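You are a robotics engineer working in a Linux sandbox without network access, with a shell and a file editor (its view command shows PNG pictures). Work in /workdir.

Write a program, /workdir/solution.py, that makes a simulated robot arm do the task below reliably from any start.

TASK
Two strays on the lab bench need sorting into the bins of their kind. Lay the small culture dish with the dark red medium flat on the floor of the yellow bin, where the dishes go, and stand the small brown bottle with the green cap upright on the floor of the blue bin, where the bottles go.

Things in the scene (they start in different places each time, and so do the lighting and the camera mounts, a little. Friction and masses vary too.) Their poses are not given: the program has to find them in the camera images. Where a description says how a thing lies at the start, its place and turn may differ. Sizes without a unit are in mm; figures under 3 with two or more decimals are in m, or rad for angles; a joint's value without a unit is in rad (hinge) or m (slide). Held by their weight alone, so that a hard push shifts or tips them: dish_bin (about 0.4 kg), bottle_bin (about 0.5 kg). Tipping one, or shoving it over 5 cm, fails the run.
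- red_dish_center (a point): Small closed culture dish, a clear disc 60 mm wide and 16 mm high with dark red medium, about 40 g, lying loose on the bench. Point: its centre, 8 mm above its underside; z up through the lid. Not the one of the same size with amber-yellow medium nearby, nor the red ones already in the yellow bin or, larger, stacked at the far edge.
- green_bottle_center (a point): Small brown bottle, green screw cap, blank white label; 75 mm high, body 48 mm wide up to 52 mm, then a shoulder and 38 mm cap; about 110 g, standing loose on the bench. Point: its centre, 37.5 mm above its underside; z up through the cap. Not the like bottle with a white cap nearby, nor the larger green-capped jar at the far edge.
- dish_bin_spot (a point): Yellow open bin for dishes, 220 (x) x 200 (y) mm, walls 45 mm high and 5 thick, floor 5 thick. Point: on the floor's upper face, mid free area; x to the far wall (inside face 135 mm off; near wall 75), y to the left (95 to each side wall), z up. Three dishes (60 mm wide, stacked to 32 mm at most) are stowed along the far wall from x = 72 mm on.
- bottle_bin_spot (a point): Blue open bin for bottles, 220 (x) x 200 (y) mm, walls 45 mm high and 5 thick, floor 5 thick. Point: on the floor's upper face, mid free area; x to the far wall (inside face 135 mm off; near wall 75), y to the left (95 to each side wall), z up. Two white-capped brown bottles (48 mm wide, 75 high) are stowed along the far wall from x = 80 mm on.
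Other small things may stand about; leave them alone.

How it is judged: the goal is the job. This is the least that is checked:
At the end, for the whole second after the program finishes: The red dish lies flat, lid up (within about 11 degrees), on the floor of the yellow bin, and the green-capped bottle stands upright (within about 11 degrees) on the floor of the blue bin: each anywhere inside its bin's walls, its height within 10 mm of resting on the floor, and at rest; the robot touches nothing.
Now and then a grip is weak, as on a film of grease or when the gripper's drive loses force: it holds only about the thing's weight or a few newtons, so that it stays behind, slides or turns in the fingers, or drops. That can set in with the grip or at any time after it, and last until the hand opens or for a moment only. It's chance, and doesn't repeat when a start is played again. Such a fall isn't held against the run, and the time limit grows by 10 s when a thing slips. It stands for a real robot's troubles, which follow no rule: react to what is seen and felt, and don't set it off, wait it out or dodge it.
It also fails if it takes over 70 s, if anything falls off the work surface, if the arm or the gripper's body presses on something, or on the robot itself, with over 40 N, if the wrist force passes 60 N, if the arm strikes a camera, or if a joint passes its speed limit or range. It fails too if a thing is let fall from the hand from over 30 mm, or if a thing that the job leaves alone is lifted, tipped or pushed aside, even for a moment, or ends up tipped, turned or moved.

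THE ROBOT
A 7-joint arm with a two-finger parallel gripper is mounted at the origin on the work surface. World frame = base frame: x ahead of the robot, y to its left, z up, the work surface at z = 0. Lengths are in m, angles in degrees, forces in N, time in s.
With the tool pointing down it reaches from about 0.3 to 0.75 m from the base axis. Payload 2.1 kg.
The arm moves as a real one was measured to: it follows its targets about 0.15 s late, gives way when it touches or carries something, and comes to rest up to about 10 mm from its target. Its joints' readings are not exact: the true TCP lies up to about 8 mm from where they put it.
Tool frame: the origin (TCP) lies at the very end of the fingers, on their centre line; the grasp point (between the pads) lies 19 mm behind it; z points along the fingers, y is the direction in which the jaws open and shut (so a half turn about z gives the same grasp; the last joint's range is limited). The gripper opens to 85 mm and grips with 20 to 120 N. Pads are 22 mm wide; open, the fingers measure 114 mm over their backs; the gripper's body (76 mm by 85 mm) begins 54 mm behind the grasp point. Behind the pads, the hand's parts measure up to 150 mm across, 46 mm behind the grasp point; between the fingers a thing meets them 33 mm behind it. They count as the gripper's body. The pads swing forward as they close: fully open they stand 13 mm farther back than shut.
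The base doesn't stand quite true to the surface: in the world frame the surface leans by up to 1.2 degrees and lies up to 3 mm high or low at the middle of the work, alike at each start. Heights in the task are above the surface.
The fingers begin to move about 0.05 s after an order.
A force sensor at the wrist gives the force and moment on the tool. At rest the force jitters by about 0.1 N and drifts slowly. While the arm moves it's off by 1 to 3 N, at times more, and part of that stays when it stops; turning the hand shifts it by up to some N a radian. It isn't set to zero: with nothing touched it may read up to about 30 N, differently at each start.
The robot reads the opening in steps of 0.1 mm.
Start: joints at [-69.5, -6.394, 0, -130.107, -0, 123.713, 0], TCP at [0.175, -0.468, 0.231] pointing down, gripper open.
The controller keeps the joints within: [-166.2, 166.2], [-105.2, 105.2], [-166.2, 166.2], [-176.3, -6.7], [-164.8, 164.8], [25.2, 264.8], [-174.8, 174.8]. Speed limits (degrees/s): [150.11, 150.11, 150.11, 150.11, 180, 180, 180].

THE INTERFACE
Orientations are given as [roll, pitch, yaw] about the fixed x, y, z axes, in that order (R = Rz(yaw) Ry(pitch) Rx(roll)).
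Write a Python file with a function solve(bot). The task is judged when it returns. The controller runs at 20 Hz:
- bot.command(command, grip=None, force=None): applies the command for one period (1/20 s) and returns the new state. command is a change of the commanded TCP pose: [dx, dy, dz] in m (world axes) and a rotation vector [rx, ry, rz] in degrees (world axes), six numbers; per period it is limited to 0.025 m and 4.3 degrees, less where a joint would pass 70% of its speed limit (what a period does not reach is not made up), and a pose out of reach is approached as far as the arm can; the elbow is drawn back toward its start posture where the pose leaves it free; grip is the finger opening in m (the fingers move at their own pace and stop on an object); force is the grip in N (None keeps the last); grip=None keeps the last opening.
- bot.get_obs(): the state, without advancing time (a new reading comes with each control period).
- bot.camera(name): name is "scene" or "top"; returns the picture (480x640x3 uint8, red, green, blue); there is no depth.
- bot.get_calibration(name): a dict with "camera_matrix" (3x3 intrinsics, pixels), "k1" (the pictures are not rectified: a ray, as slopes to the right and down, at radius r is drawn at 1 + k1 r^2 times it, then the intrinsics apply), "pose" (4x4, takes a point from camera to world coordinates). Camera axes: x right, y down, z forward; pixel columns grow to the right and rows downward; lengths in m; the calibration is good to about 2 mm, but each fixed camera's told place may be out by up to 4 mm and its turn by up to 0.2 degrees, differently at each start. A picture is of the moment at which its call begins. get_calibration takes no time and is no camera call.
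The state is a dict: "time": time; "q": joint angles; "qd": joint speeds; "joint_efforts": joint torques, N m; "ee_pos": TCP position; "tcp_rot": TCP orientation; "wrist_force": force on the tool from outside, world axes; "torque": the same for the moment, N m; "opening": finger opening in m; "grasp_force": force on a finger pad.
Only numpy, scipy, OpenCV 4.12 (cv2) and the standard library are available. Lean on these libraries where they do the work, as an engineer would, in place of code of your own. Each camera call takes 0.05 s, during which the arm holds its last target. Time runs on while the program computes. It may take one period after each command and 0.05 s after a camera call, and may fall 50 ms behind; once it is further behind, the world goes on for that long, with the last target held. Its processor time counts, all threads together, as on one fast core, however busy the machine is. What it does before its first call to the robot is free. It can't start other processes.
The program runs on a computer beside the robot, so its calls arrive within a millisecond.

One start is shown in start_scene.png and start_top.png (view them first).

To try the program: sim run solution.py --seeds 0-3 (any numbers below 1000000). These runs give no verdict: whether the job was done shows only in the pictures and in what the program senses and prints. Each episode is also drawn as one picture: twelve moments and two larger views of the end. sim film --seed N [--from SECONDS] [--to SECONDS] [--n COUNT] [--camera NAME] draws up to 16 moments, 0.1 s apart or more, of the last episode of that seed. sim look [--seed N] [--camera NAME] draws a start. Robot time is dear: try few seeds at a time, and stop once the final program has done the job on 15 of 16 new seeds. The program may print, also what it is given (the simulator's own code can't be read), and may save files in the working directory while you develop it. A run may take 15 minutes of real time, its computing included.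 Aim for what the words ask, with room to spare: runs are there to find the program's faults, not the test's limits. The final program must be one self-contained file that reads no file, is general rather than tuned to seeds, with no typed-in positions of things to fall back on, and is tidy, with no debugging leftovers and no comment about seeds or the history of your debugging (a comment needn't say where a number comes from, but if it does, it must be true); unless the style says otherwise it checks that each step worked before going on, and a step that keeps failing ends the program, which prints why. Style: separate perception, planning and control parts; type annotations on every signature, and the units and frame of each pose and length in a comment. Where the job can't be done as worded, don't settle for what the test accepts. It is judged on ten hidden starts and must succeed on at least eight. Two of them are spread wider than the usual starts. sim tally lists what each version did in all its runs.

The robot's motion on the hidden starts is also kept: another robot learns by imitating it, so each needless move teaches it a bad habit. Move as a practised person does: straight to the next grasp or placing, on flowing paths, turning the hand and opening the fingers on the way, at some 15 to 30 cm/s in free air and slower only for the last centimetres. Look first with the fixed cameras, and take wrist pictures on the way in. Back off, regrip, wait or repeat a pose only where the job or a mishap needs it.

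View /workdir/start_scene.png

View /workdir/start_top.png

```bash
cd /workdir; ls -la; sim --help; sim run --help; sim look --help; nproc; python3 -V
```

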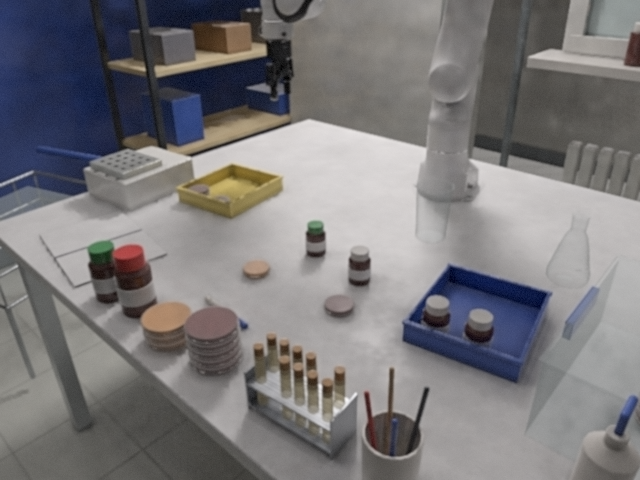

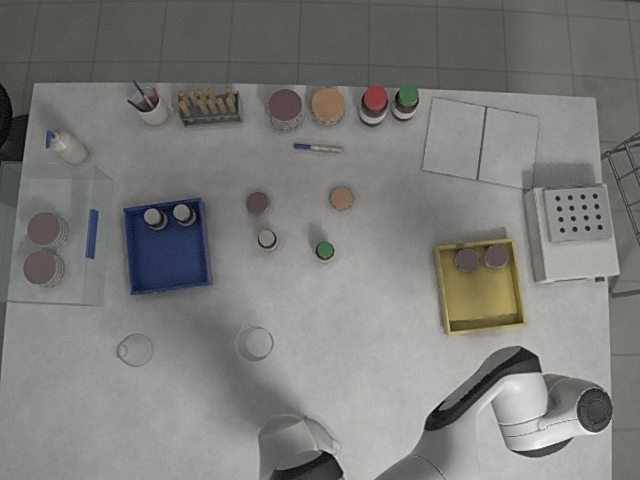

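```text
total 796
drwxr-xr-x  3 agent agent   4096 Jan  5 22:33 .
drwxr-xr-x 23 root  root    4096 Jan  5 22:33 ..
drwxr-xr-x  2 agent agent   4096 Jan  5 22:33 pics
-rw-r--r--  1 agent agent 390150 Jan  1  1970 start_scene.png
-rw-r--r--  1 agent agent 406878 Jan  1  1970 start_top.png
usage: sim [-h] {run,look,film,tally} ...

positional arguments:
  {run,look,film,tally}

options:
  -h, --help            show this help message and exit
usage: sim run [-h] [--seeds SEEDS] [--film] program

positional arguments:
  program

options:
  -h, --help     show this help message and exit
  --seeds SEEDS
  --film
usage: sim look [-h] [--seed SEED] [--camera CAMERA]

options:
  -h, --help       show this help message and exit
  --seed SEED
  --camera CAMERA
4
Python 3.13.15
```

```bash
cd /workdir; for s in 0 1 2 3 4 5; do sim look --seed $s --camera top; done; sim look --seed 0; ls pics; sim film --help; sim tally
```

```text
picture: /workdir/pics/look_1.png
picture: /workdir/pics/look_2.png
picture: /workdir/pics/look_3.png
picture: /workdir/pics/look_4.png
picture: /workdir/pics/look_5.png
picture: /workdir/pics/look_6.png
picture: /workdir/pics/look_7.png
look_1.png
look_2.png
look_3.png
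look_4.png
look_5.png
look_6.png
look_7.png
usage: sim film [-h] [--seed SEED] [--from START] [--to STOP] [--n N]
                [--camera CAMERA]

options:
  -h, --help       show this help message and exit
  --seed SEED
  --from START
  --to STOP
  --n N
  --camera CAMERA
no runs yet
```

```bash
cd /workdir; python3 -c "
import cv2,numpy as np
im=[cv2.imread(f'pics/look_{i}.png') for i in range(1,8)]
print([i.shape for i in im])
cv2.imwrite('m.png',np.vstack([np.hstack(im[i:i+2]) for i in (0,2,4)]))"
```

View /workdir/m.png

View /workdir/pics/look_7.png

```text
[(480, 640, 3), (480, 640, 3), (480, 640, 3), (480, 640, 3), (480, 640, 3), (480, 640, 3), (480, 640, 3)]
```

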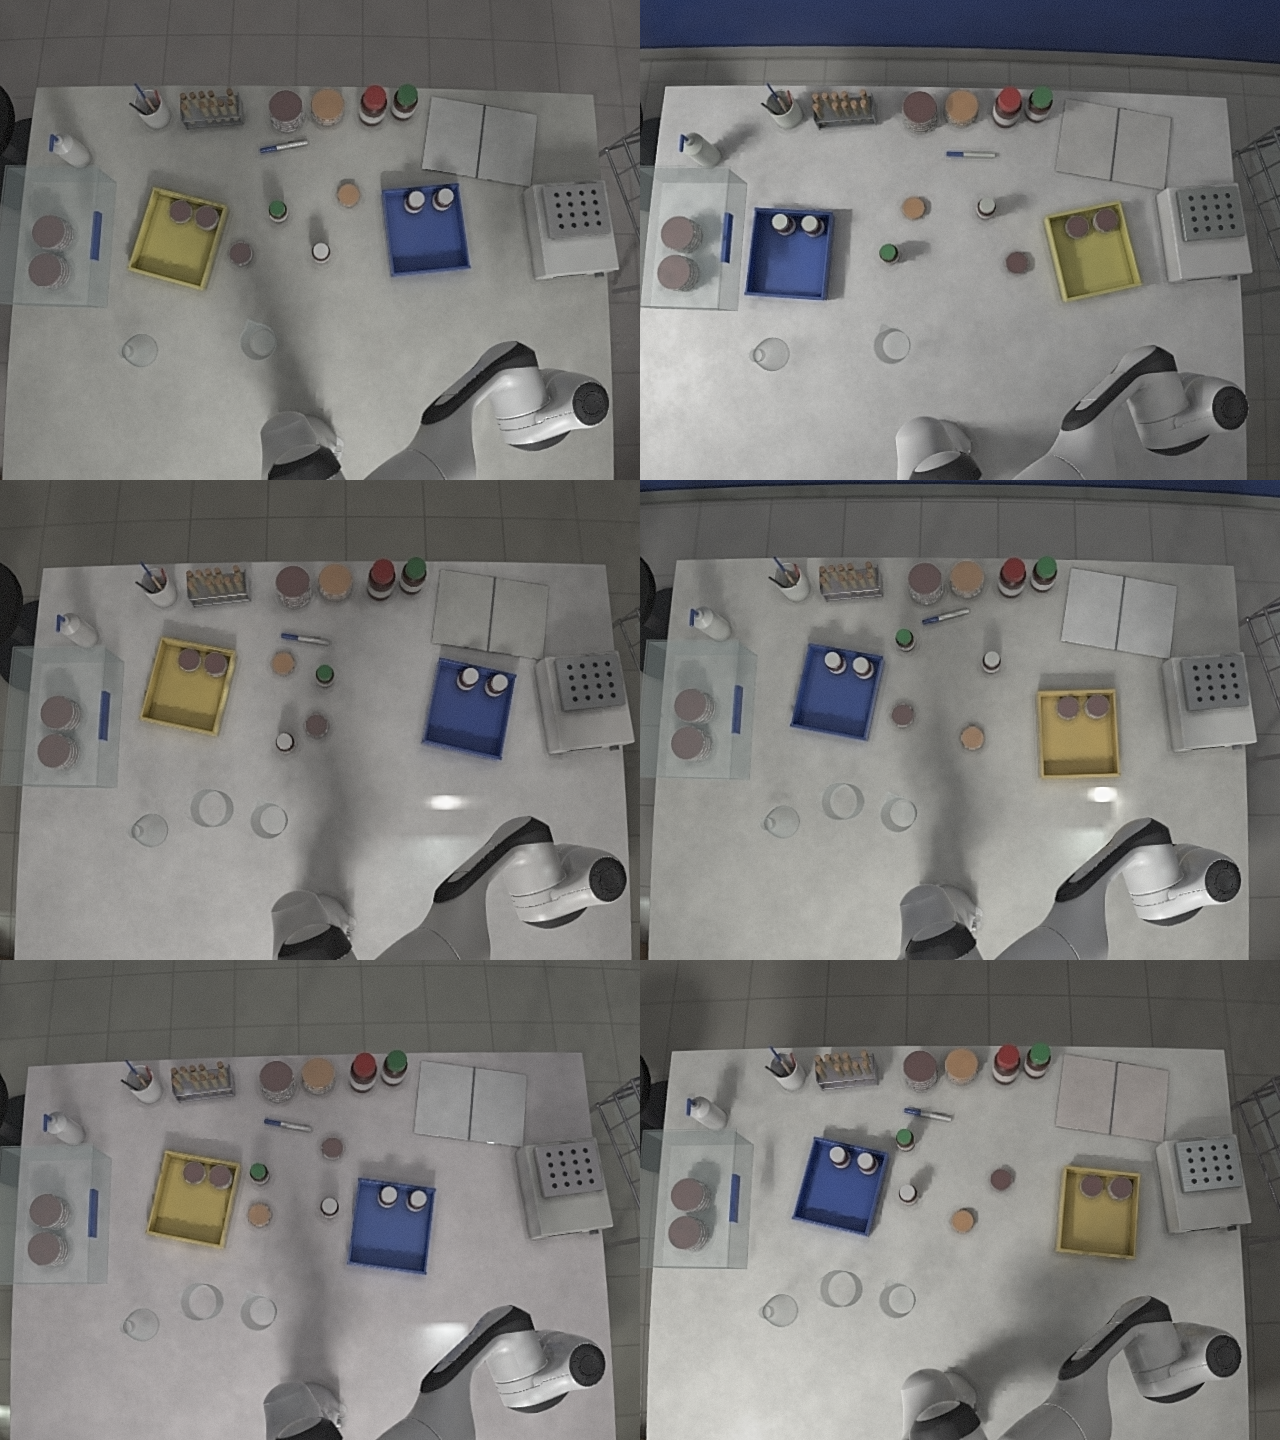

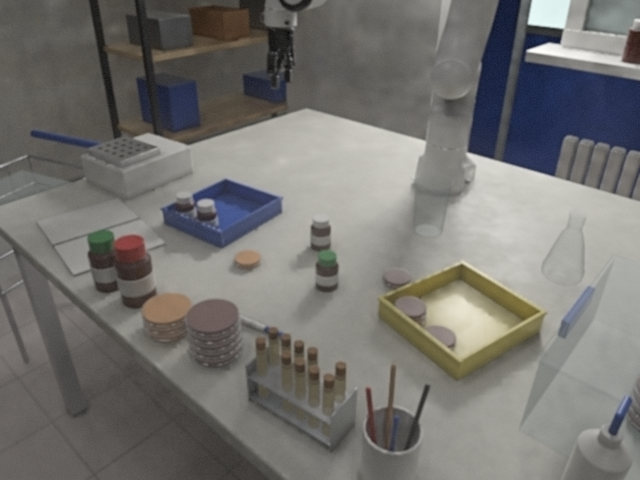

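```bash
cd /workdir; mkdir -p data; cat > cap.py <<'E'
import numpy as np, pickle, os, time
def solve(bot):
    d={n:[bot.camera(n) for _ in range(3)] for n in("top","scene")}
    d['cal']={n:bot.get_calibration(n) for n in("top","scene")}
    d['obs']=bot.get_obs()
    k=f"{d['cal']['top']['pose'][0][3]:.6f}"
    pickle.dump(d,open(f'data/c_{k}.pkl','wb'))
    print('KEY',k)
    np.set_printoptions(precision=4,suppress=True)
    print(d['cal'],d['obs'])
E
time sim run cap.py --seeds 0-1; ls data
```

```text
seed 0: ran (1.6 s)
  peaks (forces smoothed over 0.04 s; joint_speed as a share of its limit): {'wrist_N': 0.06, 'joint_speed': 0.0}
  printed:
    KEY 0.292289
    {'top': {'camera_matrix': array([[570.4574,   0.    , 323.3477],
           [  0.    , 570.4574, 244.0501],
           [  0.    ,   0.    ,   1.    ]]), 'k1': -0.11945211609636457, 'pose': array([[ 0.0123, -0.9896,  0.1431,  0.2923],
           [-0.9999, -0.0112,  0.009 , -0.0494],
           [-0.0073, -0.1432, -0.9897,  1.4833],
           [ 0.    ,  0.    ,  0.    ,  1.    ]])}, 'scene': {'camera_matrix': array([[523.2967,   0.    , 313.8278],
           [  0.    , 523.2967, 228.9974],
           [  0.    ,   0.    ,   1.    ]]), 'k1': -0.046623223908439884, 'pose': array([[-0.6736,  0.3464, -0.6528,  1.2634],
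           [ 0.7387,  0.3443, -0.5795,  0.6438],
           [ 0.024 , -0.8726, -0.4879,  0.6236],
           [ 0.    ,  0.    ,  0.    ,  1.    ]])}} {'time': 0.3, 'q': array([ -69.4974,   -6.4325,    0.0015, -130.158 ,   -0.0016,  123.7062,
             -0.0007]), 'qd': array([-0.0262, -0.0539, -0.0221,  0.0022, -0.0072,  0.0253,  0.1265]), 'joint_efforts': array([  0.3758, -26.3502,   0.2777,  23.0573,   0.6935,   2.4265,
            -0.033 ]), 'ee_pos': array([ 0.175 , -0.468 ,  0.2312]), 'tcp_rot': array([179.9985,   0.0193, -69.4944]), 'wrist_force': array([  3.7197,   7.3676, -12.3014]), 'torque': array([ 0.2373, -0.0095,  0.075 ]), 'grasp_force': 0.0, 'opening': 0.085386}
seed 1: ran (1.6 s)
  peaks (forces smoothed over 0.04 s; joint_speed as a share of its limit): {'wrist_N': 0.06, 'joint_speed': 0.0}
  printed:
    KEY 0.293838
    {'top': {'camera_matrix': array([[570.4574,   0.    , 323.3477],
           [  0.    , 570.4574, 244.0501],
           [  0.    ,   0.    ,   1.    ]]), 'k1': -0.11945211609636457, 'pose': array([[ 0.0144, -0.989 ,  0.1474,  0.2938],
           [-0.9998, -0.0163, -0.0114, -0.0293],
           [ 0.0137, -0.1472, -0.989 ,  1.4669],
           [ 0.    ,  0.    ,  0.    ,  1.    ]])}, 'scene': {'camera_matrix': array([[523.2967,   0.    , 313.8278],
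           [  0.    , 523.2967, 228.9974],
           [  0.    ,   0.    ,   1.    ]]), 'k1': -0.046623223908439884, 'pose': array([[-0.694 ,  0.3609, -0.623 ,  1.2467],
           [ 0.72  ,  0.3461, -0.6015,  0.6639],
           [-0.0015, -0.866 , -0.5001,  0.6264],
           [ 0.    ,  0.    ,  0.    ,  1.    ]])}} {'time': 0.3, 'q': array([ -69.5003,   -6.4316,    0.0018, -130.1594,   -0.0012,  123.7086,
              0.0001]), 'qd': array([ 0.0878, -0.0262,  0.0401, -0.0021,  0.0423,  0.0591,  0.0703]), 'joint_efforts': array([  0.331 , -26.3712,   0.2625,  23.0326,   0.6829,   2.4308,
            -0.0012]), 'ee_pos': array([ 0.175 , -0.468 ,  0.2312]), 'tcp_rot': array([179.9988,   0.0192, -69.4979]), 'wrist_force': array([ 1.0618, -6.9171, -3.174 ]), 'torque': array([ 0.0143, -0.0089,  0.0034]), 'grasp_force': 0.0, 'opening': 0.085386}
2 run
c_0.292289.pkl
c_0.293838.pkl

real	0m4.057s
user	0m0.022s
sys	0m0.009s
```

```bash
cd /workdir; sed -i '/print(d/d' cap.py; mv data/c_0.292289.pkl data/s0.pkl; mv data/c_0.293838.pkl data/s1.pkl
sim run cap.py --seeds 2-23 > cap.log; python3 - <<'E'
import re,os
t=open('cap.log').read()
for s,k in re.findall(r'seed (\d+):.*?KEY (\S+)',t,re.S): os.rename(f'data/c_{k}.pkl',f'data/s{s}.pkl')
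E
ls data; tail -5 cap.log; ls pics
cat > mont.py <<'E'
import pickle,cv2,numpy as np
ims=[pickle.load(open(f'data/s{s}.pkl','rb')) for s in range(24)]
t=[d['top'][0][70:390,90:570,::-1] for d in ims[6:]]
cv2.imwrite('m.png',np.vstack([np.hstack(t[i:i+3]) for i in range(0,18,3)]))
t=[d['scene'][0][130:410,100:600,::-1] for d in ims[6:]]
cv2.imwrite('m2.png',np.vstack([np.hstack(t[i:i+3]) for i in range(0,18,3)]))
E
python3 mont.py
```

View /workdir/m.png

View /workdir/m2.png

```text
s0.pkl
s1.pkl
s10.pkl
s11.pkl
s12.pkl
s13.pkl
s14.pkl
s15.pkl
s16.pkl
s17.pkl
s18.pkl
s19.pkl
s2.pkl
s20.pkl
s21.pkl
s22.pkl
s23.pkl
s3.pkl
s4.pkl
s5.pkl
s6.pkl
s7.pkl
s8.pkl
s9.pkl
seed 23: ran (1.6 s)
  peaks (forces smoothed over 0.04 s; joint_speed as a share of its limit): {'wrist_N': 0.06, 'joint_speed': 0.0}
  printed:
    KEY 0.300050
22 run
look_1.png
look_2.png
look_3.png
look_4.png
look_5.png
look_6.png
look_7.png
```

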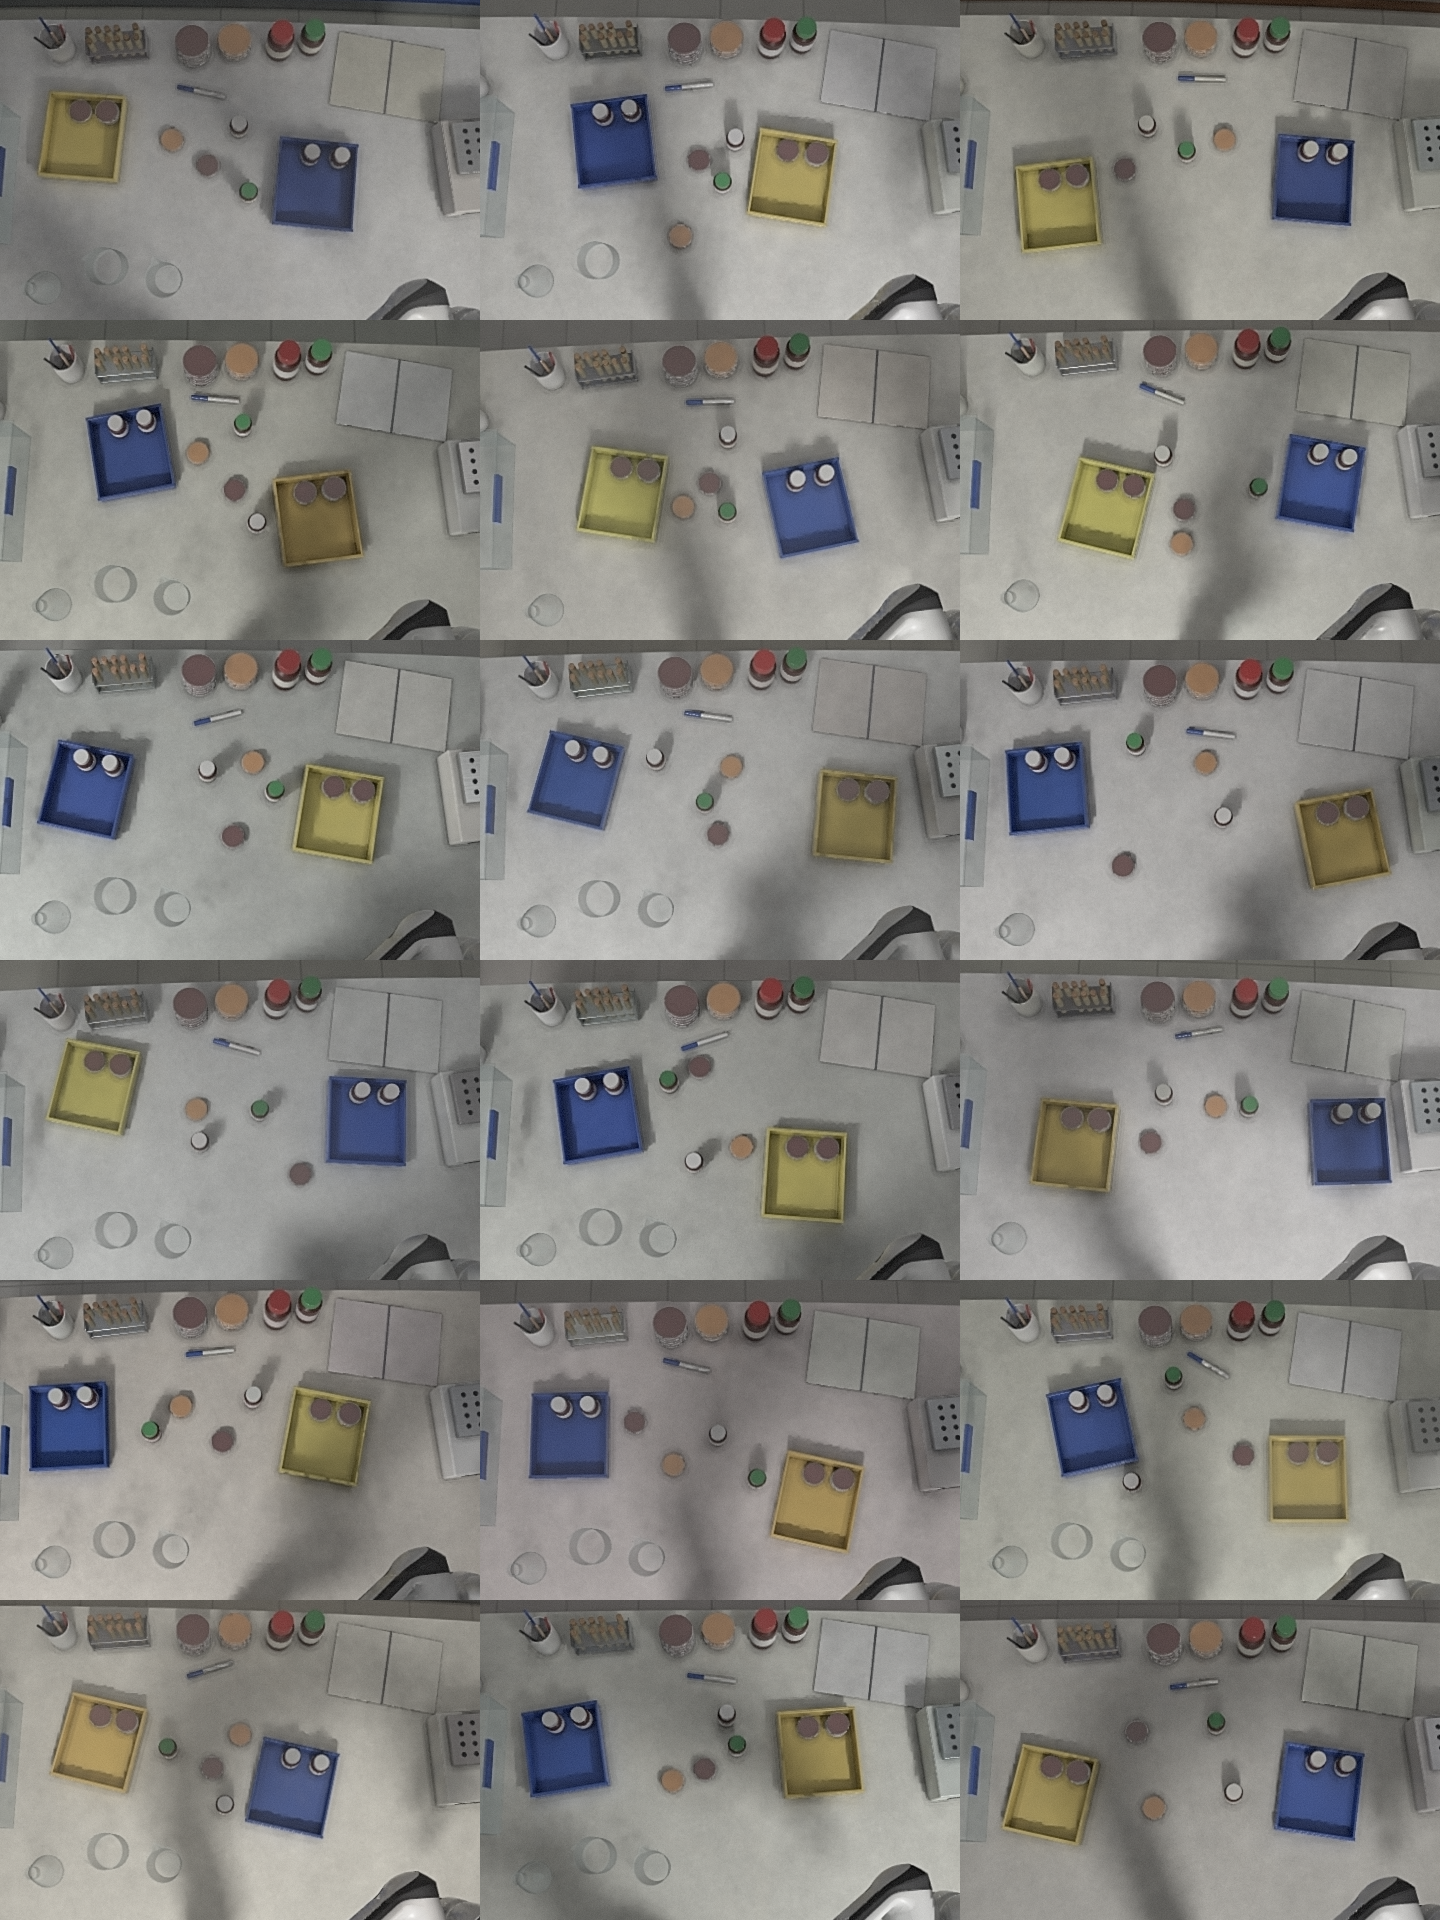

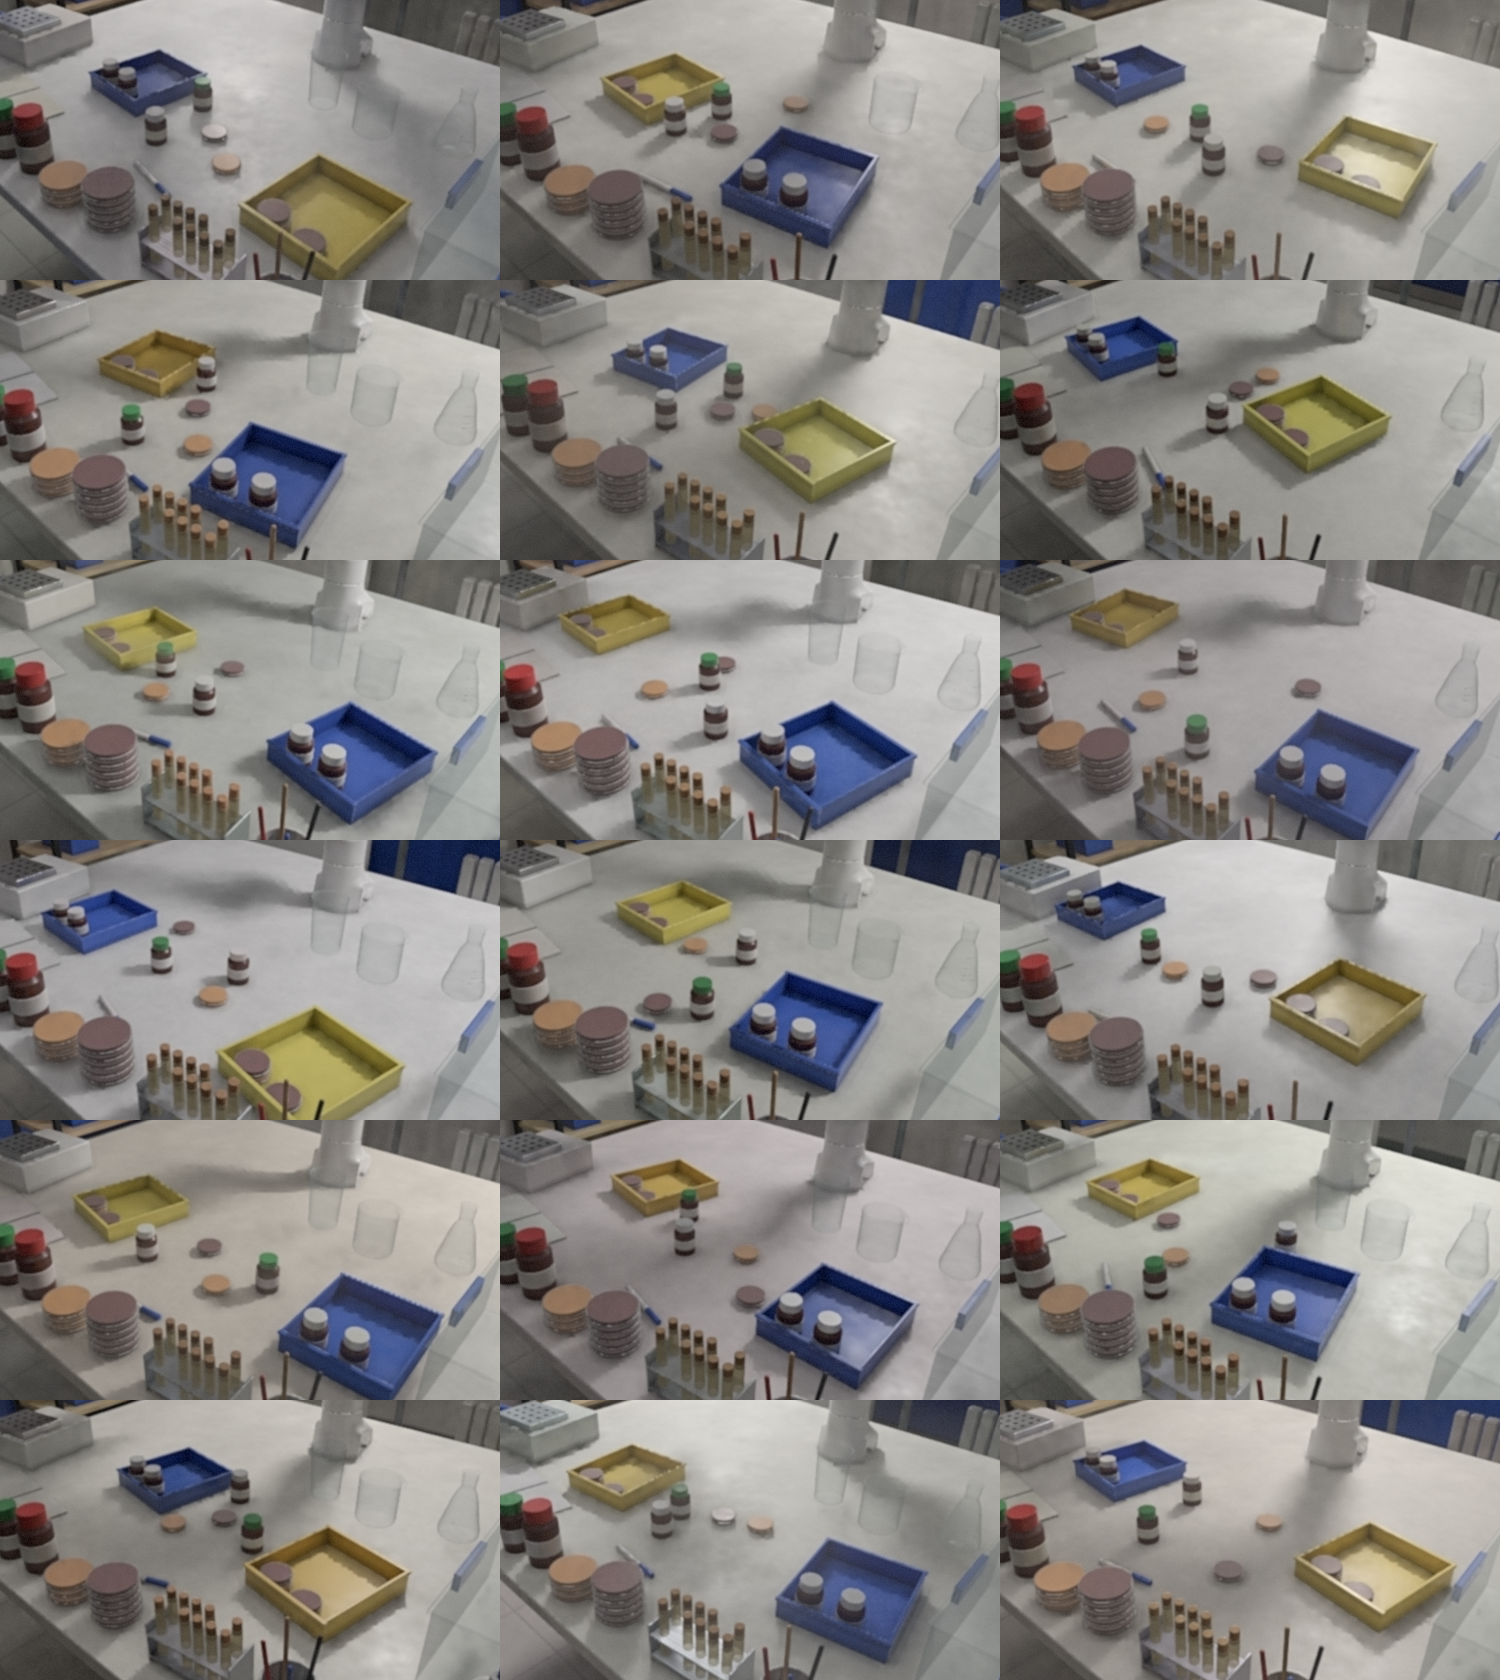

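```bash
cd /workdir; python3 - <<'E'
import pickle,cv2,numpy as np
rows=[]
for s,(x,y),(u,v) in((7,(295,185),(190,170)),(22,(260,200),(160,160))):
    d=pickle.load(open(f'data/s{s}.pkl','rb'))
    a=d['top'][0][y:y+115,x:x+145,::-1];b=d['scene'][0][v:v+115,u:u+175,::-1]
    rows.append(cv2.resize(np.hstack([a,b]),None,fx=5,fy=5,interpolation=cv2.INTER_CUBIC))
    for n in('top','scene'):print(np.std(d[n][0].astype(float)-d[n][1])/1.41)
cv2.imwrite('m.png',np.vstack(rows))
for s in range(0,24,3):
    d=pickle.load(open(f'data/s{s}.pkl','rb'));print(d['obs']['ee_pos'],d['obs']['q'].round(2),d['obs']['joint_efforts'].round(2),d['cal']['top']['camera_matrix'][0],d['cal']['top']['k1'])
E
```

View /workdir/m.png

```text
2.2458159711959036
1.8183737855991917
2.281662046192305
1.594664381062427
[ 0.17501415 -0.46801154  0.23123703] [ -69.5    -6.43    0.   -130.16   -0.    123.71   -0.  ] [  0.38 -26.35   0.28  23.06   0.69   2.43  -0.03] [570.45738643   0.         323.34770796] -0.11945211609636457
[ 0.17499222 -0.46801767  0.23125223] [ -69.5    -6.43    0.   -130.16   -0.    123.7    -0.  ] [ 3.400e-01 -2.636e+01  3.000e-01  2.305e+01  6.700e-01  2.440e+00
 -1.000e-02] [570.45738643   0.         323.34770796] -0.11945211609636457
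[ 0.17502001 -0.46801602  0.23124743] [ -69.5    -6.43    0.   -130.16   -0.    123.71   -0.  ] [  0.34 -26.39   0.3   23.04   0.66   2.47  -0.03] [570.45738643   0.         323.34770796] -0.11945211609636457
[ 0.17498978 -0.46801344  0.23123756] [ -69.5    -6.43    0.   -130.16   -0.    123.71   -0.  ] [ 3.500e-01 -2.635e+01  3.100e-01  2.306e+01  6.700e-01  2.450e+00
 -2.000e-02] [570.45738643   0.         323.34770796] -0.11945211609636457
[ 0.17498795 -0.46803031  0.23126031] [ -69.5    -6.43   -0.   -130.16    0.    123.71    0.  ] [  0.32 -26.37   0.29  23.04   0.66   2.44  -0.  ] [570.45738643   0.         323.34770796] -0.11945211609636457
[ 0.17497192 -0.46804969  0.23127278] [ -69.5    -6.43   -0.   -130.16   -0.    123.71    0.  ] [  0.35 -26.39   0.29  23.05   0.67   2.43  -0.03] [570.45738643   0.         323.34770796] -0.11945211609636457
[ 0.17500863 -0.46801247  0.23123997] [ -69.5    -6.43    0.   -130.16   -0.    123.71    0.  ] [ 3.700e-01 -2.637e+01  2.500e-01  2.304e+01  6.800e-01  2.460e+00
 -1.000e-02] [570.45738643   0.         323.34770796] -0.11945211609636457
[ 0.17498181 -0.46802212  0.23127252] [ -69.5    -6.44   -0.   -130.16   -0.    123.7    -0.  ] [  0.36 -26.39   0.3   23.03   0.67   2.45  -0.03] [570.45738643   0.         323.34770796] -0.11945211609636457
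```

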